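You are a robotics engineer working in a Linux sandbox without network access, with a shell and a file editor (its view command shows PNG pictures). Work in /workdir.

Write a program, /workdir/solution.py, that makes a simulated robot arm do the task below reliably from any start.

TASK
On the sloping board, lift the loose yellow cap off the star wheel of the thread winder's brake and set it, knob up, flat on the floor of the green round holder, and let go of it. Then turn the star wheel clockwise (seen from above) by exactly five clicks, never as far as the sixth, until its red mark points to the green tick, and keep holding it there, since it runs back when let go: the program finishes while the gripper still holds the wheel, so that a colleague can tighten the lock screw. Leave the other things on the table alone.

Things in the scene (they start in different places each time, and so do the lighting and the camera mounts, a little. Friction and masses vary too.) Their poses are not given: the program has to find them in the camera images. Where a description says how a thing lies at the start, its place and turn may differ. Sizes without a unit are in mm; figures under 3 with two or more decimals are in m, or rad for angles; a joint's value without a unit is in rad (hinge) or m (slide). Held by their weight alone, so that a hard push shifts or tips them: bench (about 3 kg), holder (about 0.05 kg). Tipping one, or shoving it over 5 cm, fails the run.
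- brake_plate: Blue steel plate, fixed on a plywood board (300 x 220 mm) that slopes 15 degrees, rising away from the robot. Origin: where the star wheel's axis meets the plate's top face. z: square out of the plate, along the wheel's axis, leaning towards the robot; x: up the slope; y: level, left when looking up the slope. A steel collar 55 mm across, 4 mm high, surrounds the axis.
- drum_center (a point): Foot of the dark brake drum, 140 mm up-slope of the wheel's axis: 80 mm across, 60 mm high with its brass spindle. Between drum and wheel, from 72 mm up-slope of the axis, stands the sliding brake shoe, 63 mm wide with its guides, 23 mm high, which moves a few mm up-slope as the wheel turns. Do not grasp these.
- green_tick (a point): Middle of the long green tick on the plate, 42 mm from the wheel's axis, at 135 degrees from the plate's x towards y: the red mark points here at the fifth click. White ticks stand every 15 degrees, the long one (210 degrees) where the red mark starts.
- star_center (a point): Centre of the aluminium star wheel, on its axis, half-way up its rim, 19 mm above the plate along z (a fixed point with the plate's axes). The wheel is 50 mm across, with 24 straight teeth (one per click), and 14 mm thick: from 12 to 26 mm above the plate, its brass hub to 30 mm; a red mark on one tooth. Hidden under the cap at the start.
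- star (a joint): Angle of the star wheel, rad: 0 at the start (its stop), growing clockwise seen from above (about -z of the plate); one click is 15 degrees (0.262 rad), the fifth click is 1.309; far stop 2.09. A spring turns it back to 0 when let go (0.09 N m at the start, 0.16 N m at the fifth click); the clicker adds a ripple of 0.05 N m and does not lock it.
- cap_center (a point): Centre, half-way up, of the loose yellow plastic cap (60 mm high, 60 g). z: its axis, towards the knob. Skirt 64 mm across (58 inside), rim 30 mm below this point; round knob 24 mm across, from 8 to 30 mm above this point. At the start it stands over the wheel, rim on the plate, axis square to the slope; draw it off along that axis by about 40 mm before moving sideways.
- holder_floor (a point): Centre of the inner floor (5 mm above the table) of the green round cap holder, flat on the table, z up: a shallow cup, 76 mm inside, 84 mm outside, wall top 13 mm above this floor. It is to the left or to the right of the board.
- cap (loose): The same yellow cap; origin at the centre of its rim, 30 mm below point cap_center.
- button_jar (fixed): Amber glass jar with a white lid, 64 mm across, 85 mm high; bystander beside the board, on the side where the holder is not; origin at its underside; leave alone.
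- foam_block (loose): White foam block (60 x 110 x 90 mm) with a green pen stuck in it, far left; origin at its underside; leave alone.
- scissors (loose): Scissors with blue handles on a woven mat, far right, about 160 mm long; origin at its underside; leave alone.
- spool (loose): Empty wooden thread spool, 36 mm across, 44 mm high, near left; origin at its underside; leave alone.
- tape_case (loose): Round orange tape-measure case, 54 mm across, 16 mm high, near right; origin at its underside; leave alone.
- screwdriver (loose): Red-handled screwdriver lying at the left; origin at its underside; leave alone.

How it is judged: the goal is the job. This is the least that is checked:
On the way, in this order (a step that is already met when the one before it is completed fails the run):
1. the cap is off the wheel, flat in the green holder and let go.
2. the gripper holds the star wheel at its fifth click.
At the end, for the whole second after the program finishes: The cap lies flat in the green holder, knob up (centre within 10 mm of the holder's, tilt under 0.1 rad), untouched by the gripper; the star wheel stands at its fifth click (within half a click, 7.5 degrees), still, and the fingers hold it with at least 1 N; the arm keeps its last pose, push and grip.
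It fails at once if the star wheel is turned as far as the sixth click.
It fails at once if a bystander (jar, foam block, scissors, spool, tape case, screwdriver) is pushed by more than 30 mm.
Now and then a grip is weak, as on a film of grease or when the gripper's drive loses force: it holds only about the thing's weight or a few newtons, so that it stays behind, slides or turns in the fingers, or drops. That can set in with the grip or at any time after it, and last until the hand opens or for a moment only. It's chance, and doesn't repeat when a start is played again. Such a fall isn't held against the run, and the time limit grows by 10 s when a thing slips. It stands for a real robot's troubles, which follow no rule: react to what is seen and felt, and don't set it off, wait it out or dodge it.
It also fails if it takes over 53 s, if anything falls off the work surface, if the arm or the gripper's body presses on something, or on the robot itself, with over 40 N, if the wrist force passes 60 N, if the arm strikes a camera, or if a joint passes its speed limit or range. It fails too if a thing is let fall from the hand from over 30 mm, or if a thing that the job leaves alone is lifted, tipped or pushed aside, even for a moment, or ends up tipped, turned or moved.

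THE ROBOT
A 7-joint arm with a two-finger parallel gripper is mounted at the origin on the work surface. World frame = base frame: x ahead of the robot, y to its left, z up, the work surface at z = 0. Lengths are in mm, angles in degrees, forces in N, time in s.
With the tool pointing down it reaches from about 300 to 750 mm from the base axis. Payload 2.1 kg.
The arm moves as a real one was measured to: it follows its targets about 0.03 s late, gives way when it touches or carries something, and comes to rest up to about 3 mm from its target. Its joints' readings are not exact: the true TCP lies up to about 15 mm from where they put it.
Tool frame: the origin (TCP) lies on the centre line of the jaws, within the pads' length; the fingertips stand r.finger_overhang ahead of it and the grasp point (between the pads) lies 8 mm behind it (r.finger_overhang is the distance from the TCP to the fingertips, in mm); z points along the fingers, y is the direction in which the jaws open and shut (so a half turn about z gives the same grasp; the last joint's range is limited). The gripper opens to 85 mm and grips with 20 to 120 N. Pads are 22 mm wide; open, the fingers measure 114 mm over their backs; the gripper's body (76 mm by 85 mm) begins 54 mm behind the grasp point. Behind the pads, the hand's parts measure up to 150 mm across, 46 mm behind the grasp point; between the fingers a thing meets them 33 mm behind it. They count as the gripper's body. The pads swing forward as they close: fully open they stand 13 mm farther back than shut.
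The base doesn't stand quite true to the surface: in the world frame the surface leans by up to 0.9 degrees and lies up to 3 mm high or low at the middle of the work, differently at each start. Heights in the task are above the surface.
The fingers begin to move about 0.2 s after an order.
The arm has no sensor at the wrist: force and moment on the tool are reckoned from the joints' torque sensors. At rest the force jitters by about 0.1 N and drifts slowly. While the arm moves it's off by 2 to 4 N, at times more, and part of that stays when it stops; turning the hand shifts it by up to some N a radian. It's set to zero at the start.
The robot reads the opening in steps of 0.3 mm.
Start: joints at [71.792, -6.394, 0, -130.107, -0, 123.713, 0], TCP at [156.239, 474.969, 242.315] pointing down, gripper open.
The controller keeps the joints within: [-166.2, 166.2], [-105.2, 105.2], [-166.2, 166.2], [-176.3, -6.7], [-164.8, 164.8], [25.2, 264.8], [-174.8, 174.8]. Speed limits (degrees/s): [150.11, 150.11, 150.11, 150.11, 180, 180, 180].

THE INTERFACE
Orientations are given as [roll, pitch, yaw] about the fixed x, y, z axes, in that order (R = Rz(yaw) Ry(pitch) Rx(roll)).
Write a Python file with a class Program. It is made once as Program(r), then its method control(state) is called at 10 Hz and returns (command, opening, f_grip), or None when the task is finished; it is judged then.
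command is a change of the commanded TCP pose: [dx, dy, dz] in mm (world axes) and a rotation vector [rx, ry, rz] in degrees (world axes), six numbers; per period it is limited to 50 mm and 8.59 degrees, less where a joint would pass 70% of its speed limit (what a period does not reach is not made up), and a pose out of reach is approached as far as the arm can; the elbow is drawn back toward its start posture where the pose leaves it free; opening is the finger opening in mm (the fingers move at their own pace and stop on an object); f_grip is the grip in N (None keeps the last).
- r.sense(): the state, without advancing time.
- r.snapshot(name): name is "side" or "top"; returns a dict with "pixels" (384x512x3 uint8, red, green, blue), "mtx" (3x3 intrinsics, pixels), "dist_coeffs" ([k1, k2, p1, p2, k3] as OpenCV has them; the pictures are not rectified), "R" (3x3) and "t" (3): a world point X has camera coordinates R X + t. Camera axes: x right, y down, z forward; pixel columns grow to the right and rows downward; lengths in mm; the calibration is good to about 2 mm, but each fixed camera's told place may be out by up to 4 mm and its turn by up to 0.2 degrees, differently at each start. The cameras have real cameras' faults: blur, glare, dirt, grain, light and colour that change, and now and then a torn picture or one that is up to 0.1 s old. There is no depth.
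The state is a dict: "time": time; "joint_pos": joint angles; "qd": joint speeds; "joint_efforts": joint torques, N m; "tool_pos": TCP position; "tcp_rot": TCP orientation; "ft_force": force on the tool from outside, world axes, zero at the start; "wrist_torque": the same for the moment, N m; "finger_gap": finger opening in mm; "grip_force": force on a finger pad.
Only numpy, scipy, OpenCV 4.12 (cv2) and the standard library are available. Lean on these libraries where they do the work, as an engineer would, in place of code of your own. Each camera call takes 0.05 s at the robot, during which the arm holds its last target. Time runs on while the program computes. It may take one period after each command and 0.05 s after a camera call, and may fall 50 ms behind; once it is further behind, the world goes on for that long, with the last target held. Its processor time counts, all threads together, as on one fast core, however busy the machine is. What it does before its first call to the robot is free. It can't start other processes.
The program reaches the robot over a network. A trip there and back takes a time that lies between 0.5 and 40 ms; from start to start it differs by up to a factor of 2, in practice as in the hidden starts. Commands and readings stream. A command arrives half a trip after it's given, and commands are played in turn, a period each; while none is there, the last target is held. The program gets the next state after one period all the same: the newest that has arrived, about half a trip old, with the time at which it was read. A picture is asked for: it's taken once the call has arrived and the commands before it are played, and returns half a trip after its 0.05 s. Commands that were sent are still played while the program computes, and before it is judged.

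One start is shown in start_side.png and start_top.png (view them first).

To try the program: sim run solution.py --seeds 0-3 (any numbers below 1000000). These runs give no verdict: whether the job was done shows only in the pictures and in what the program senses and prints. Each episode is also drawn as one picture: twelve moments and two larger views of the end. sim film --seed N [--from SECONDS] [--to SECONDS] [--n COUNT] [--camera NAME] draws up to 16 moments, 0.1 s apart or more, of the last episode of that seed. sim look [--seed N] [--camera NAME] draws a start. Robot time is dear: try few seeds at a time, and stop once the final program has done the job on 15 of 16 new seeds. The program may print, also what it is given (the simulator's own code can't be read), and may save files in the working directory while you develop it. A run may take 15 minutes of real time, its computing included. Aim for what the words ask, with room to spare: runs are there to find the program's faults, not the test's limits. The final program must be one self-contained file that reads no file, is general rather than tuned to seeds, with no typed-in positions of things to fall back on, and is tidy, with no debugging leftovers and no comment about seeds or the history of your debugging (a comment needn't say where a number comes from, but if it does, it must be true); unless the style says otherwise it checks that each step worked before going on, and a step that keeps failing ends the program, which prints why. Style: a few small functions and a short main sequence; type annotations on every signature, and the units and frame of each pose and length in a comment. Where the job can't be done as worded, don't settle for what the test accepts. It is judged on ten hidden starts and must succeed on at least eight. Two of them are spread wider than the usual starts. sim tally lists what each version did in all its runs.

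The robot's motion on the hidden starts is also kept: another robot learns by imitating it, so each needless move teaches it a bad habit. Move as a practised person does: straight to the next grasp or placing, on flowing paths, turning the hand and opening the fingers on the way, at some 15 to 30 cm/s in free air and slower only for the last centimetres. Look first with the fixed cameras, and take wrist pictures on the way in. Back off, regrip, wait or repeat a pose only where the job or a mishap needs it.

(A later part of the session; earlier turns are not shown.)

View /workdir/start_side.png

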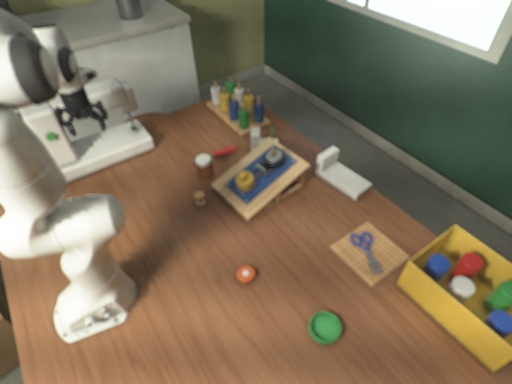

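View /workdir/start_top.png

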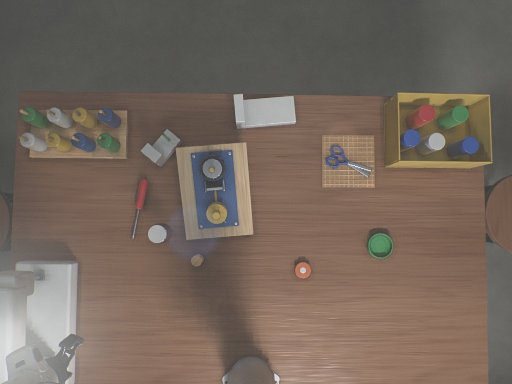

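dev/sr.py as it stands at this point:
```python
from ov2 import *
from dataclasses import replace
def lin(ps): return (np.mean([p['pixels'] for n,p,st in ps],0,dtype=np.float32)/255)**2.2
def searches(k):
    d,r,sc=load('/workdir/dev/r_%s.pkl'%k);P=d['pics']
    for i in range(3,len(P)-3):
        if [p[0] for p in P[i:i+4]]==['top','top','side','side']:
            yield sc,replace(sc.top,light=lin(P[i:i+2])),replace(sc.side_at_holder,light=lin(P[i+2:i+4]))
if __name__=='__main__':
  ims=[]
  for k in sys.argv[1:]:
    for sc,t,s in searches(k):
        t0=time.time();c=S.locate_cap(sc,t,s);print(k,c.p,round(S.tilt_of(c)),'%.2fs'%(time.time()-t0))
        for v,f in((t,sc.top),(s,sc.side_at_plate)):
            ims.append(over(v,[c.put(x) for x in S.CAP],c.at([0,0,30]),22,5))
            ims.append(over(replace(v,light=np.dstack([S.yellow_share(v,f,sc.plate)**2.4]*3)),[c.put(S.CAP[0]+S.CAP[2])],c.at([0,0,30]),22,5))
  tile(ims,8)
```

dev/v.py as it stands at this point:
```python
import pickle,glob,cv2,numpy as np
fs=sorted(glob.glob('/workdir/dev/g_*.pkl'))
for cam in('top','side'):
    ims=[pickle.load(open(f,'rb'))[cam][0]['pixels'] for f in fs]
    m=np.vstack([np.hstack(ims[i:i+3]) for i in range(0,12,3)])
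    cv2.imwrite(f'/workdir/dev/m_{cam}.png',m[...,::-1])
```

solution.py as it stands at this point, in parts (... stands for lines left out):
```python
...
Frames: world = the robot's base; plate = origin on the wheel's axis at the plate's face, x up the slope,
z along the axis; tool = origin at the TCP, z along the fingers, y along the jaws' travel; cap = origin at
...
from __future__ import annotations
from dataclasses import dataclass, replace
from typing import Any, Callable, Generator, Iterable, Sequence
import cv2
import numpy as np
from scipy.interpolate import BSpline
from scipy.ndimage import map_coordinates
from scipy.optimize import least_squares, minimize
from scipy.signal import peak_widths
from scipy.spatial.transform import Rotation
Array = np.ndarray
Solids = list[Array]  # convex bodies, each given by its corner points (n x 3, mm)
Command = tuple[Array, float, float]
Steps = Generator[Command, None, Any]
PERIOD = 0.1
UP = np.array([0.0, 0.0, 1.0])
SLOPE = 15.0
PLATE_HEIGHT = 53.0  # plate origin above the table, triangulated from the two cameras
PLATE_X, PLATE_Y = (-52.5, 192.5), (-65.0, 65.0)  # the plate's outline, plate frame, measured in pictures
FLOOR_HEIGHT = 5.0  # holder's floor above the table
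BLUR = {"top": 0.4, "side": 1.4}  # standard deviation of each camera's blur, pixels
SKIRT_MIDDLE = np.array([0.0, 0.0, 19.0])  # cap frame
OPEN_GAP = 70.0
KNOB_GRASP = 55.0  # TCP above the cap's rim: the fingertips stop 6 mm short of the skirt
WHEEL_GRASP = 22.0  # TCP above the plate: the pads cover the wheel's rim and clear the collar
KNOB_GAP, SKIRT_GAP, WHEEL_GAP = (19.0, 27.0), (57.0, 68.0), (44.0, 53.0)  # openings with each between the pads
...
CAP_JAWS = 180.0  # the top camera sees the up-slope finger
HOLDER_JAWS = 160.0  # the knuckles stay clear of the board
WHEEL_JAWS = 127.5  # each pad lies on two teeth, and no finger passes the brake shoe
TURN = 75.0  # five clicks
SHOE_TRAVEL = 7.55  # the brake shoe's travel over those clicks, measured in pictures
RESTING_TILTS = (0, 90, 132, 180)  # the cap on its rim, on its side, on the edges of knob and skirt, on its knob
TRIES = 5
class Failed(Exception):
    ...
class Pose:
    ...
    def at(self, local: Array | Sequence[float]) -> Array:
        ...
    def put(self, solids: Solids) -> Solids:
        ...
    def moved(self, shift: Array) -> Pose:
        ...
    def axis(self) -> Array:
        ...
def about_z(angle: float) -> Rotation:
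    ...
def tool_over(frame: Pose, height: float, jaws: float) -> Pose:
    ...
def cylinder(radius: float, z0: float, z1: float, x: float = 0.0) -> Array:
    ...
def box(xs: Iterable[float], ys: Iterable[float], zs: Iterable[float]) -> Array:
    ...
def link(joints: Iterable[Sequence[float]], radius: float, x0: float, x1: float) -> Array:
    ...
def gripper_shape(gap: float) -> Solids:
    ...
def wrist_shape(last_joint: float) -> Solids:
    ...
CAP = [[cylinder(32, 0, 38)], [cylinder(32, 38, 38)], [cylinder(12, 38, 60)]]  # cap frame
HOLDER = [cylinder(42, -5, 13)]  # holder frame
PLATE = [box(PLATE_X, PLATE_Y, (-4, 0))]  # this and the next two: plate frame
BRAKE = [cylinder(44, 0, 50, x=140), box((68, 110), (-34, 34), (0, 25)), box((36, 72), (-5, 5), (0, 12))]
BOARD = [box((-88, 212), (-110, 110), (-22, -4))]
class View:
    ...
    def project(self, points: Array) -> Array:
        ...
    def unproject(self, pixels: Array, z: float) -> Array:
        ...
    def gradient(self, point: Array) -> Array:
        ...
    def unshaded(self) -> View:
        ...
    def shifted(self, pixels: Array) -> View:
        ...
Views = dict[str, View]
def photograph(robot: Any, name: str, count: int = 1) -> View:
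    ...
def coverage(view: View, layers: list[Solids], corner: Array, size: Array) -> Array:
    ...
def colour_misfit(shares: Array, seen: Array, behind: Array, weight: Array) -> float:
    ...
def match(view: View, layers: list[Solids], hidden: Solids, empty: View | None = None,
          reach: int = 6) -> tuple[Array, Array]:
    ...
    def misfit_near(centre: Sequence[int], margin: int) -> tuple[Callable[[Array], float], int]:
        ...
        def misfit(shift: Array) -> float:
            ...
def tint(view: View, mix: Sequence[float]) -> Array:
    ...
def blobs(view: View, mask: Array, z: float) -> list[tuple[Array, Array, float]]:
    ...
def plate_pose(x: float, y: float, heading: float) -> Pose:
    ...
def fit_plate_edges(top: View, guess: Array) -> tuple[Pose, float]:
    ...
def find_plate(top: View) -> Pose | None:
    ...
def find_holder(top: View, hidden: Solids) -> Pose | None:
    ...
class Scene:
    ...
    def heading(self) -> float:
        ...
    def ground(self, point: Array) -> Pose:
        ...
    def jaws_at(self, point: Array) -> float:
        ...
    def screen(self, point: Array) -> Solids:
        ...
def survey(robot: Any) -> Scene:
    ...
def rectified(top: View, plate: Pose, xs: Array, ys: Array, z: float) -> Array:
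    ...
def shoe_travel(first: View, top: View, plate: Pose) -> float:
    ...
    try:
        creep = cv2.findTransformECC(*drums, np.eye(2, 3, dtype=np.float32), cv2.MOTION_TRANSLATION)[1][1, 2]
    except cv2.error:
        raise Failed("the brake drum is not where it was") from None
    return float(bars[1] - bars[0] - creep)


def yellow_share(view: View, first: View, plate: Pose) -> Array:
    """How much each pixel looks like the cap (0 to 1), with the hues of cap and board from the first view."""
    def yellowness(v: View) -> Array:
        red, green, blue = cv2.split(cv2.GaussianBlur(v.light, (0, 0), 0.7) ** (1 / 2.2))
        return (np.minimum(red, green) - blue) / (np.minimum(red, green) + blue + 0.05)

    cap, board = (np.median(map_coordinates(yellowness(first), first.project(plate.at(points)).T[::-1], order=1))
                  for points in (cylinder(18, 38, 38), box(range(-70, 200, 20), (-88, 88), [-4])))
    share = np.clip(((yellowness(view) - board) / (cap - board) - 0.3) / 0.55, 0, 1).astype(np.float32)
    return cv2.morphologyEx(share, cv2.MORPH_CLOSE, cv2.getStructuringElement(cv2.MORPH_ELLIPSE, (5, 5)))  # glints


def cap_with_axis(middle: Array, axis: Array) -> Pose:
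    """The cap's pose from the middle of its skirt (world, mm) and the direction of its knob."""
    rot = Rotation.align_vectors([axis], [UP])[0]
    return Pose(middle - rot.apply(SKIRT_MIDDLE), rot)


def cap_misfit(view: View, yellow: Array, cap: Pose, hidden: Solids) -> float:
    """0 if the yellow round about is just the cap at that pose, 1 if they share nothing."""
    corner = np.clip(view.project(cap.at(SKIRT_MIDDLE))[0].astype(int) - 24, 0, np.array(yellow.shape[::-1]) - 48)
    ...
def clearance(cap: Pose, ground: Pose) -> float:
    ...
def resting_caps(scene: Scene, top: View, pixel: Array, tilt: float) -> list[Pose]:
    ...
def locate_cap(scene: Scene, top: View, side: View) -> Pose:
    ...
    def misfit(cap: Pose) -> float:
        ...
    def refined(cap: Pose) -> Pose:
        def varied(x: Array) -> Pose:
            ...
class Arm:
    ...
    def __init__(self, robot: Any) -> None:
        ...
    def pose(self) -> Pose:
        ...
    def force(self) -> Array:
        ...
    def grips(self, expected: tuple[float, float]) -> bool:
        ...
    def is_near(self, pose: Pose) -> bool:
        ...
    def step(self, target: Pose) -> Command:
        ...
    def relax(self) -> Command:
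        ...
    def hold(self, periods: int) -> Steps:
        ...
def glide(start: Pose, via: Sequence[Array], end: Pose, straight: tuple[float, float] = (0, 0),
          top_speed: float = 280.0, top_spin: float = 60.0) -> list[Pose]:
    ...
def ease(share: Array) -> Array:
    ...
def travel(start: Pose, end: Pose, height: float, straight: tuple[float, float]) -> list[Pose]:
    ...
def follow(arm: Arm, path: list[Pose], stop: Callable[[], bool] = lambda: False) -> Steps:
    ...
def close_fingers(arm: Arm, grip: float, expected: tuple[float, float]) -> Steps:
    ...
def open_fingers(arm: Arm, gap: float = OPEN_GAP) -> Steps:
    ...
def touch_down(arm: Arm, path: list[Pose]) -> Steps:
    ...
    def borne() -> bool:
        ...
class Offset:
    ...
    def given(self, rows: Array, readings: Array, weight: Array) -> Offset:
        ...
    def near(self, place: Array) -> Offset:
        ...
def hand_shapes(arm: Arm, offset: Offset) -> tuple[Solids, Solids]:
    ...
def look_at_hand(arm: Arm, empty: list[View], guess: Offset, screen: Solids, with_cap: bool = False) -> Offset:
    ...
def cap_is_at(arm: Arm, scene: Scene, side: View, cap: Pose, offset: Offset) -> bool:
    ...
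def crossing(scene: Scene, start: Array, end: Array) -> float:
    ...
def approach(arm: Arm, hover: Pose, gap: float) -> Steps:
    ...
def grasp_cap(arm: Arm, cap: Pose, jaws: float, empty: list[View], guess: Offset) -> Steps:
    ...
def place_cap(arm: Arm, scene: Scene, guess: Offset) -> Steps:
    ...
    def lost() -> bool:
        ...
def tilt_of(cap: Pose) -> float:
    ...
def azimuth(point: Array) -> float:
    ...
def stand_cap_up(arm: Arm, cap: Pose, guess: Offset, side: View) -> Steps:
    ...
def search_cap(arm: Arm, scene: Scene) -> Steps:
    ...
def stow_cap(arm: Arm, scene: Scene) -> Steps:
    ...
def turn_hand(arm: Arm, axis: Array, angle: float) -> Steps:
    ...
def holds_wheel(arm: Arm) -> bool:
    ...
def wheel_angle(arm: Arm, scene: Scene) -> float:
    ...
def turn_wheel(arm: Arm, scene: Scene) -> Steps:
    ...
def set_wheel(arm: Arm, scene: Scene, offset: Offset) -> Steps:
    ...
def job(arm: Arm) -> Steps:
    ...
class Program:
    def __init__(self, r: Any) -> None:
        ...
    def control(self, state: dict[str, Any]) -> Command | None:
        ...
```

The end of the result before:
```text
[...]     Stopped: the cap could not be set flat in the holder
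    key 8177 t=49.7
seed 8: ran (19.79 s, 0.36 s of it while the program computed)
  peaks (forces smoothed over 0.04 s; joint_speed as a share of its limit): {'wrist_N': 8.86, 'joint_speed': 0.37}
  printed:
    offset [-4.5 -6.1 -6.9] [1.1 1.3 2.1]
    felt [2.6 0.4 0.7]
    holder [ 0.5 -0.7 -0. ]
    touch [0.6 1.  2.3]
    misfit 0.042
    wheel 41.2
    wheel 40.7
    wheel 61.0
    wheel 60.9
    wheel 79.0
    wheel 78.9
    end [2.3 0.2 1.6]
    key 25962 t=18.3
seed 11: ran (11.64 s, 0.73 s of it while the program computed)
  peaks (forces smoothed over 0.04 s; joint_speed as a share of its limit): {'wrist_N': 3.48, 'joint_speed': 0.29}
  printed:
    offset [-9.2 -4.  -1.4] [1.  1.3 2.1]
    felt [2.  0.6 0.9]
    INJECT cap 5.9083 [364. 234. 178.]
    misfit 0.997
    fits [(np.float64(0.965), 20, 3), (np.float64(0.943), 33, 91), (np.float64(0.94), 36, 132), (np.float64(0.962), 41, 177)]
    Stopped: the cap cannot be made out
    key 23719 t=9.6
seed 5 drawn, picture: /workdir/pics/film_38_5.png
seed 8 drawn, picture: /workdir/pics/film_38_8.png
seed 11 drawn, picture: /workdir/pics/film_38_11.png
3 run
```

```bash
cd /workdir/dev; cat > y.py <<'E'
from sr import *
ims=[]
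for sc,t,s in searches('23719'):
    for v,f in((t,sc.top),(s,sc.side_at_plate)):
        ims+=[(v.light**(1/2.2)*255).astype(np.uint8),np.dstack([(S.yellow_share(v,f,sc.plate)*255).astype(np.uint8)]*3)]
tile(ims,2,'/workdir/dev/m2.png')
E
python3 y.py; python3 sr.py 8177
```

View /workdir/dev/m2.png

View /workdir/dev/m.png

```text
fits [(np.float64(0.064), 23, 4), (np.float64(0.058), 33, 86), (np.float64(0.042), 36, 132), (np.float64(0.054), 40, 179)]
8177 [294.8 174.5  48.6] 132 0.66s
fits [(np.float64(0.086), 26, 7), (np.float64(0.088), 34, 87), (np.float64(0.08), 38, 135), (np.float64(0.034), 42, 176)]
8177 [284.4 180.   60.7] 176 0.66s
fits [(np.float64(0.076), 23, 4), (np.float64(0.087), 33, 86), (np.float64(0.038), 36, 132), (np.float64(0.064), 40, 179)]
8177 [298.1 173.1  48.9] 132 0.68s
fits [(np.float64(0.103), 23, 5), (np.float64(0.043), 32, 88), (np.float64(0.106), 36, 129), (np.float64(0.109), 39, 177)]
8177 [300.1 170.7  31. ] 88 0.69s
fits [(np.float64(0.093), 23, 6), (np.float64(0.118), 32, 92), (np.float64(0.124), 36, 130), (np.float64(0.114), 39, 175)]
8177 [306.7 175.3   3.9] 6 0.62s
```

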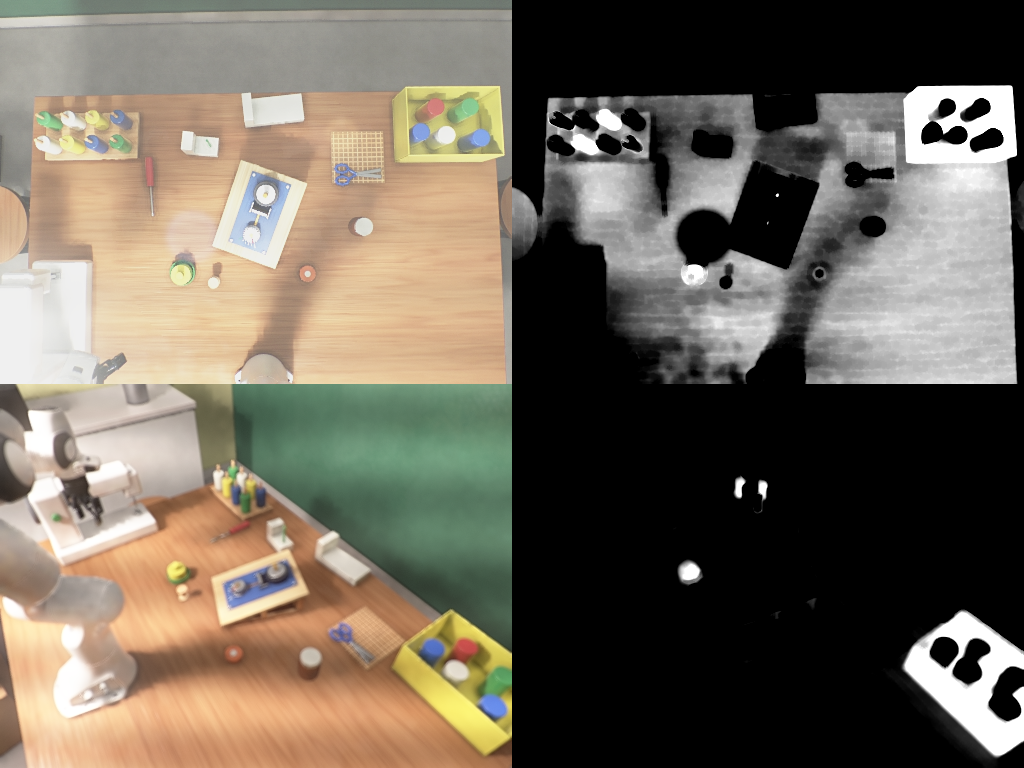

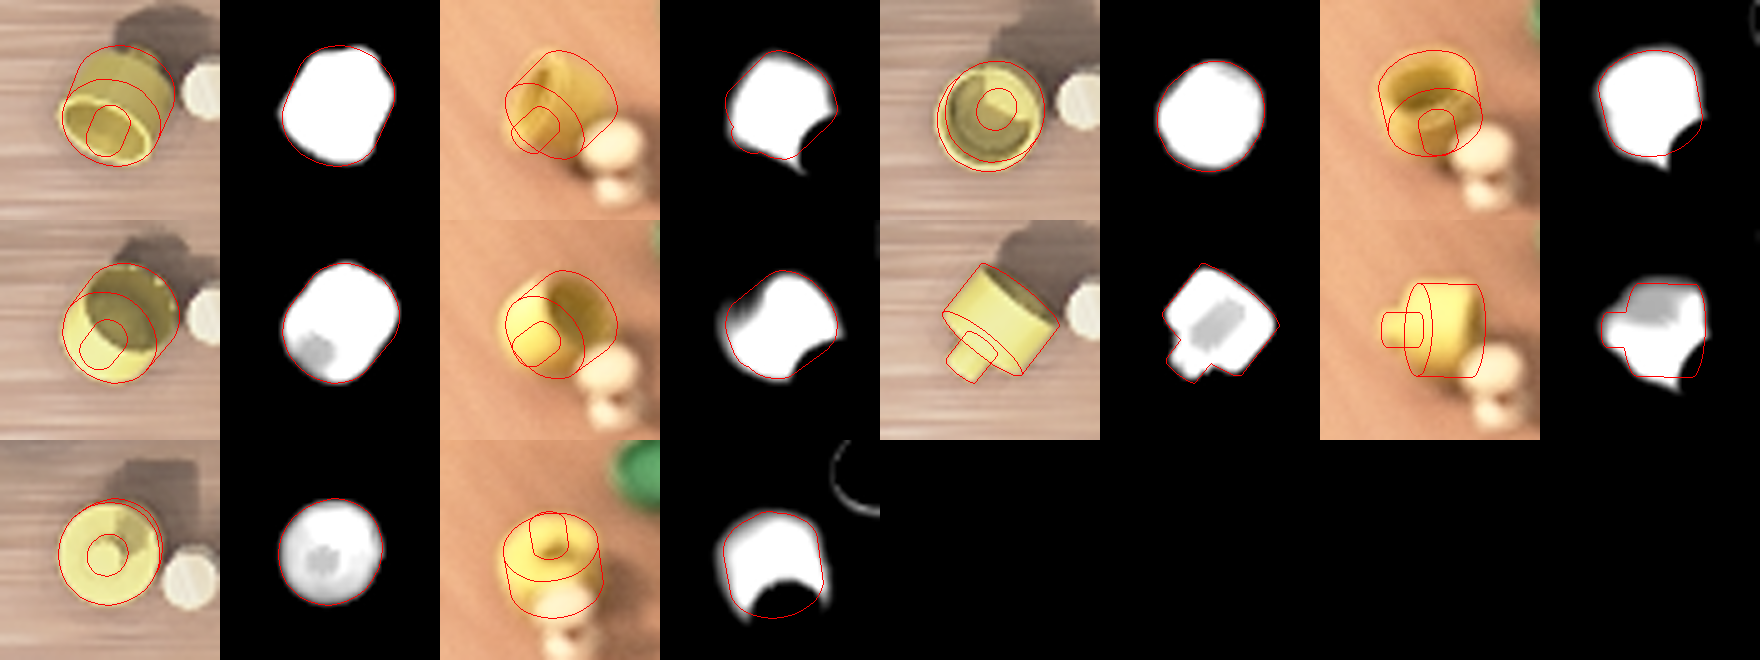

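```bash
cd /workdir; python3 - <<'E'
s=open('solution.py').read()
def between(a,b,new):
    global s
    i=s.index(a);j=s.index(b,i);s=s[:i]+new+s[j:]
between("def yellow_share","def cap_with_axis",'''def yellow_share(view: View, first: View, plate: Pose) -> Array:
    """How much each pixel looks like the cap (0) to 1), going by the hues of cap and wood in the first view."""
    def yellowness(v: View) -> Array:
        red, green, blue = cv2.split(cv2.GaussianBlur(v.light, (0, 0), 0.7) ** (1 / 2.2))
        yellow = np.minimum(red, green)
        return (yellow - blue - 0.5 * np.abs(red - green)) / (yellow + blue + 0.05)

    known = yellowness(first)
    places = (plate.at(cylinder(18, 38, 38)), plate.at(box(range(-70, 200, 20), (-88, 88), [-4])),
              cylinder(250, 0, 0) + plate.p * [1, 1, 0])  # on the cap, the board and the table
    cap, *woods = (np.median(map_coordinates(known, first.project(p).T[::-1], order=1)) for p in places)
    share = np.clip(((yellowness(view) - max(woods)) / (cap - max(woods)) - 0.15) / 0.55, 0, 1).astype(np.float32)
    return cv2.morphologyEx(share, cv2.MORPH_CLOSE, cv2.getStructuringElement(cv2.MORPH_ELLIPSE, (5, 5)))  # glints


'''.replace("(0) to 1)","(0 to 1)"))
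s=s.replace("TRIES = 5","TRIES = 6")
open('solution.py','w').write(s)
E
cd dev; python3 sr.py 12301 12326 8177 23719; cat > y2.py <<'E'
from sr import *
ims=[]
for f in sorted(glob.glob('/workdir/dev/g_*.pkl')):
    d=pickle.load(open(f,'rb'));sc=S.survey(Fake(d));t=S.photograph(Fake(d),'top');s=replace(sc.side_at_plate,light=S.photograph(Fake(d),'side',1).light)
    c=S.locate_cap(sc,t,s);print(sc.plate.rot.inv().apply(c.p-sc.plate.p),S.tilt_of(c))
    for v,f in((t,sc.top),(s,sc.side_at_plate)): ims.append(np.dstack([(S.yellow_share(v,f,sc.plate)*255).astype(np.uint8)]*3)[80:340,100:420])
tile(ims,6,'/workdir/dev/m2.png')
E
python3 y2.py | grep -v fits
```

View /workdir/dev/m2.png

View /workdir/dev/m.png

```text
fits [(np.float64(0.032), 19, 1), (np.float64(0.106), 30, 89), (np.float64(0.098), 35, 132), (np.float64(0.104), 36, 179)]
12301 [ 521.3 -295.7    0.5] 1 0.48s
fits [(np.float64(0.13), 23, 4), (np.float64(0.07), 32, 91), (np.float64(0.13), 36, 131), (np.float64(0.129), 40, 178)]
12326 [356.5 284.8  32.1] 91 0.59s
fits [(np.float64(0.063), 21, 3), (np.float64(0.123), 31, 93), (np.float64(0.134), 35, 130), (np.float64(0.121), 38, 178)]
12326 [361.3 289.6   1.6] 3 0.59s
fits [(np.float64(0.091), 24, 4), (np.float64(0.076), 33, 86), (np.float64(0.041), 36, 132), (np.float64(0.076), 40, 179)]
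8177 [267.1 188.4  48.8] 132 0.57s
fits [(np.float64(0.093), 25, 4), (np.float64(0.091), 35, 85), (np.float64(0.07), 38, 134), (np.float64(0.031), 42, 177)]
8177 [283.8 181.   60.6] 177 0.55s
fits [(np.float64(0.085), 25, 6), (np.float64(0.09), 34, 85), (np.float64(0.039), 36, 131), (np.float64(0.069), 40, 177)]
8177 [297.8 174.5  48.9] 131 0.58s
fits [(np.float64(0.115), 23, 4), (np.float64(0.042), 33, 89), (np.float64(0.11), 36, 132), (np.float64(0.103), 41, 178)]
8177 [300.2 171.3  32.3] 89 0.60s
fits [(np.float64(0.079), 22, 3), (np.float64(0.115), 32, 89), (np.float64(0.108), 35, 131), (np.float64(0.101), 40, 176)]
8177 [306.5 175.8   2.6] 3 0.59s
fits [(np.float64(0.237), 22, 4), (np.float64(0.255), 33, 95), (np.float64(0.217), 35, 132), (np.float64(0.246), 40, 176)]
23719 [328.8 244.2  48. ] 132 0.70s
[-0.6 -0.7  3. ] 8.228862527736284
[-0.3  1.3  3.1] 9.156433146501135
[ 18.6 -17.1  31.6] 102.30206016851803
[-19.   -8.4  30.9] 76.68435546763274
[-0.2  0.3  1.9] 10.541437320830918
[-0.3  0.4  3. ] 8.733891457615554
[ 0.1 -0.6  3.2] 9.038603520662283
[2.6 0.2 1.5] 12.09973474763028
[0.4 0.8 1.9] 11.555957663471078
[-1.3  1.5  3.2] 9.069782362054509
[25.4 -2.4 30.7] 104.92162080345597
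[-0.8  0.2  1.6] 10.696279386592913
```

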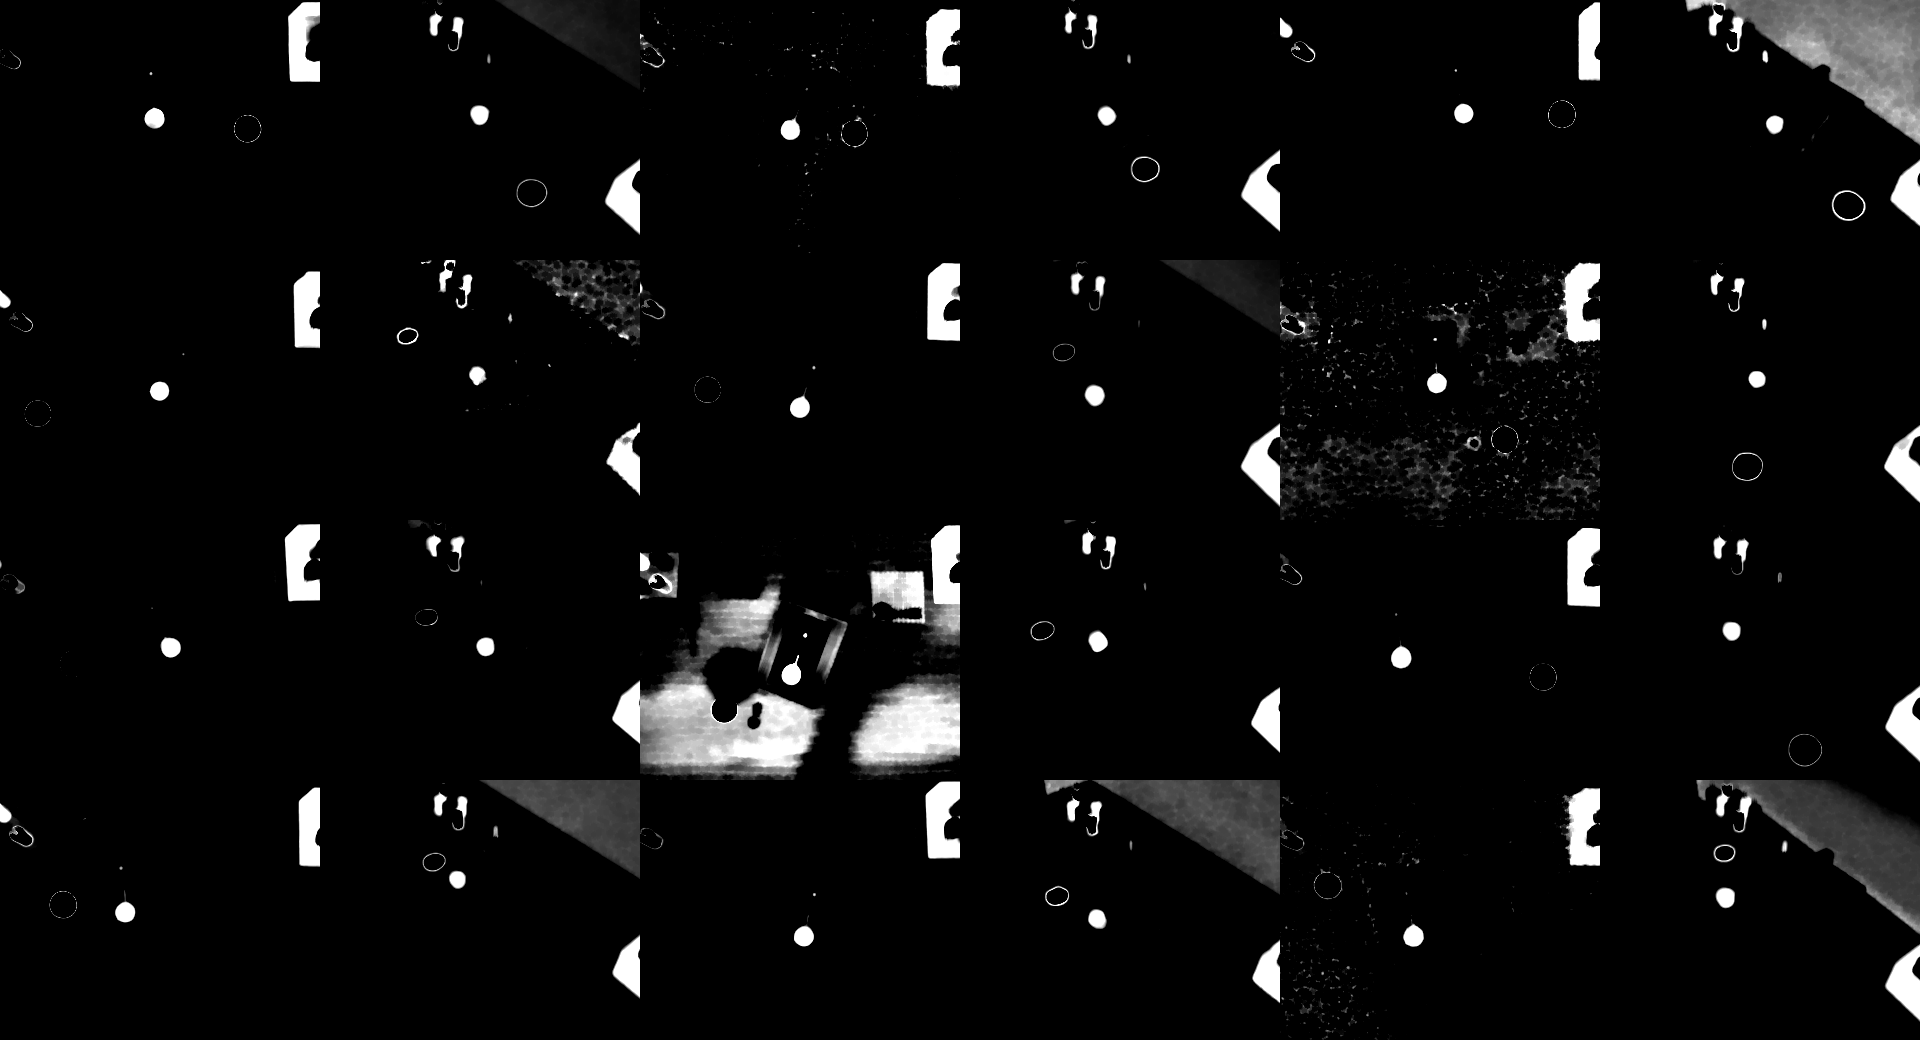

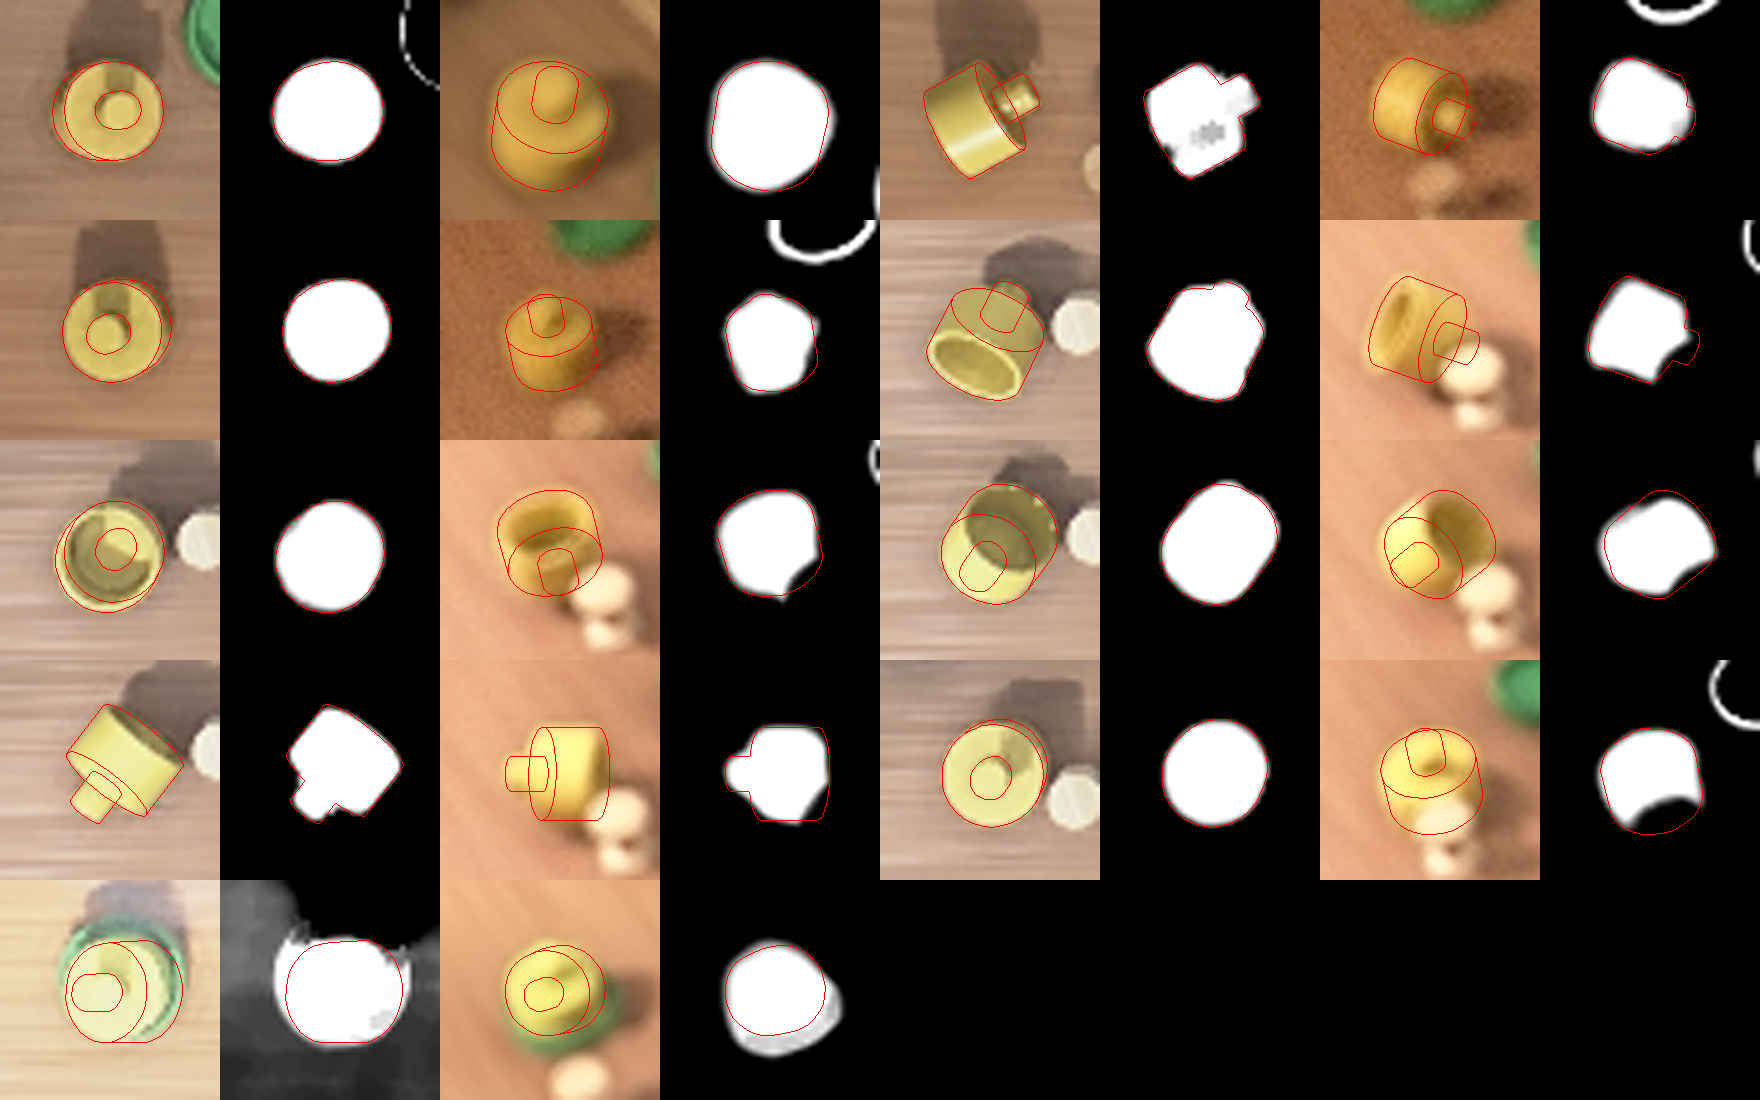

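```bash
cd /workdir; python3 - <<'E'
s=open('solution.py').read()
def between(a,b,new):
    global s
    i=s.index(a);j=s.index(b,i);s=s[:i]+new+s[j:]
between("def yellow_share","def cap_with_axis",'''def yellow_share(view: View, first: View, plate: Pose) -> Array:
    """How much of each pixel is cap (0 to 1): its hue's place between the cap's and what the first view had there."""
    def yellowness(v: View) -> Array:
        red, green, blue = cv2.split(cv2.GaussianBlur(v.light, (0, 0), 0.7) ** (1 / 2.2))
        yellow = np.minimum(red, green)
        return (yellow - blue - 0.3 * np.abs(red - green)) / (yellow + blue + 0.05)

    now, behind = yellowness(view), yellowness(first)
    cap, board, blue = (np.median(map_coordinates(behind, first.project(plate.at(points)).T[::-1], order=1)) for points in
                        (cylinder(18, 38, 38), box(range(-70, 200, 20), (-88, 88), [-4]), box((40, 55), (-40, 40), [0])))
    seat = cv2.convexHull(first.project(plate.at(cylinder(40, -5, 55))).round().astype(np.int32))
    cv2.fillConvexPoly(behind, seat, float(blue))
    share = np.clip((now - behind) / np.maximum(cap - behind, (cap - board) / 2) / 0.6 - 0.25, 0, 1)
    disc = cv2.getStructuringElement(cv2.MORPH_ELLIPSE, (5, 5))
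    core = cv2.morphologyEx(((share > 0.5) & (now > 0.4 * cap + 0.6 * board)).astype(np.uint8), cv2.MORPH_OPEN, disc)
    return cv2.morphologyEx((share * cv2.dilate(core, disc)).astype(np.float32), cv2.MORPH_CLOSE, disc)  # fills glints


''')
open('solution.py','w').write(s)
E
cd dev; python3 sr.py 12301 12326 8177 23719;python3 y2.py; cat > nom.py <<'E'
from sr import *
for f in sorted(glob.glob('r_*.pkl')):
    d,r,sc=load(f);P=d['pics']
    for i in range(4,len(P)):
        st=P[i][2]
        if P[i][0]=='side' and np.linalg.norm(st['tool_pos']-sc.holder.p-[0,0,58])<22:
            r.i=i;arm=S.Arm.__new__(S.Arm);arm.robot=r;arm.state=st;print(f,end=' ')
            S.cap_is_at(arm,sc,sc.side_at_holder,sc.holder,S.Offset(sc.holder.p+[0,0,55]-st['tool_pos'],None,None))
E
python3 nom.py
```

View /workdir/dev/m.png

```text
fits [(np.float64(0.016), 19, 1), (np.float64(0.088), 29, 90), (np.float64(0.067), 33, 132), (np.float64(0.088), 37, 180)]
12301 [ 521.4 -295.1    0.4] 1 0.51s
fits [(np.float64(0.084), 24, 4), (np.float64(0.026), 32, 89), (np.float64(0.061), 36, 132), (np.float64(0.072), 40, 179)]
12326 [357.1 284.3  31.8] 89 0.60s
fits [(np.float64(0.014), 20, 1), (np.float64(0.069), 32, 93), (np.float64(0.06), 35, 132), (np.float64(0.055), 38, 180)]
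12326 [361.6 288.8   1. ] 1 0.65s
fits [(np.float64(0.072), 25, 6), (np.float64(0.061), 34, 86), (np.float64(0.028), 36, 132), (np.float64(0.055), 40, 178)]
8177 [294.7 174.3  48.8] 132 0.76s
fits [(np.float64(0.081), 25, 4), (np.float64(0.073), 35, 85), (np.float64(0.037), 38, 134), (np.float64(0.015), 41, 179)]
8177 [283.1 181.1  60.5] 179 0.73s
fits [(np.float64(0.075), 25, 7), (np.float64(0.078), 34, 84), (np.float64(0.019), 36, 132), (np.float64(0.058), 40, 177)]
8177 [297.8 174.4  48.7] 132 0.69s
fits [(np.float64(0.086), 23, 3), (np.float64(0.019), 32, 90), (np.float64(0.073), 36, 132), (np.float64(0.074), 40, 179)]
8177 [299.7 171.2  32.5] 90 0.63s
fits [(np.float64(0.055), 22, 2), (np.float64(0.082), 32, 88), (np.float64(0.072), 36, 131), (np.float64(0.064), 39, 178)]
8177 [307.  175.2   3.1] 2 0.68s
fits [(np.float64(0.057), 21, 2), (np.float64(0.095), 31, 93), (np.float64(0.097), 34, 132), (np.float64(0.098), 39, 178)]
23719 [331.  262.8   1.7] 2 0.68s
fits [(np.float64(0.028), 73, 17), (np.float64(0.092), 82, 74), (np.float64(0.06), 87, 147), (np.float64(0.075), 90, 165)]
[2.1 0.1 1.8] 16.986673846003416
fits [(np.float64(0.031), 75, 18), (np.float64(0.087), 83, 71), (np.float64(0.049), 87, 147), (np.float64(0.067), 90, 164)]
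[2.4 0.8 3.1] 17.89644299201363
fits [(np.float64(0.029), 74, 17), (np.float64(0.071), 83, 74), (np.float64(0.043), 88, 147), (np.float64(0.063), 90, 165)]
[ 2.  -0.1  2.9] 17.131492099862943
fits [(np.float64(0.031), 74, 15), (np.float64(0.07), 83, 72), (np.float64(0.057), 87, 147), (np.float64(0.05), 91, 165)]
[0.6 1.3 3. ] 14.82926336353195
fits [(np.float64(0.029), 74, 17), (np.float64(0.081), 85, 105), (np.float64(0.056), 87, 147), (np.float64(0.072), 90, 165)]
[ 1.7 -0.3  2.3] 16.846457321382896
fits [(np.float64(0.028), 74, 17), (np.float64(0.083), 82, 74), (np.float64(0.055), 87, 147), (np.float64(0.072), 90, 165)]
[2.2 0.5 2.3] 17.175981478884776
fits [(np.float64(0.029), 75, 17), (np.float64(0.059), 84, 74), (np.float64(0.04), 89, 148), (np.float64(0.055), 91, 165)]
[3.1 1.3 3.7] 17.08263702586352
fits [(np.float64(0.062), 73, 16), (np.float64(0.126), 83, 73), (np.float64(0.096), 87, 147), (np.float64(0.114), 91, 165)]
[2.5 0.4 1.4] 16.453088742770113
fits [(np.float64(0.038), 74, 18), (np.float64(0.104), 83, 73), (np.float64(0.059), 87, 147), (np.float64(0.082), 91, 165)]
[2.8 0.4 2.2] 17.55399466739286
fits [(np.float64(0.023), 74, 17), (np.float64(0.077), 83, 73), (np.float64(0.05), 87, 147), (np.float64(0.055), 90, 165)]
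[2.2 0.7 2.6] 17.42462824623689
fits [(np.float64(0.029), 75, 17), (np.float64(0.086), 83, 75), (np.float64(0.051), 88, 147), (np.float64(0.057), 91, 165)]
[ 2.4 -1.   3.2] 16.549832904329705
fits [(np.float64(0.024), 73, 16), (np.float64(0.083), 81, 75), (np.float64(0.05), 87, 147), (np.float64(0.076), 90, 165)]
[0.8 0.6 1.6] 16.448872643144295
r_1013.pkl misfit 0.065
r_11161.pkl misfit 0.094
r_12301.pkl misfit 0.081
r_12326.pkl misfit 0.081
r_19045.pkl misfit 0.040
r_19479.pkl misfit 0.061
r_25962.pkl misfit 0.065
r_7010.pkl misfit 0.048
r_8339.pkl misfit 0.054
```

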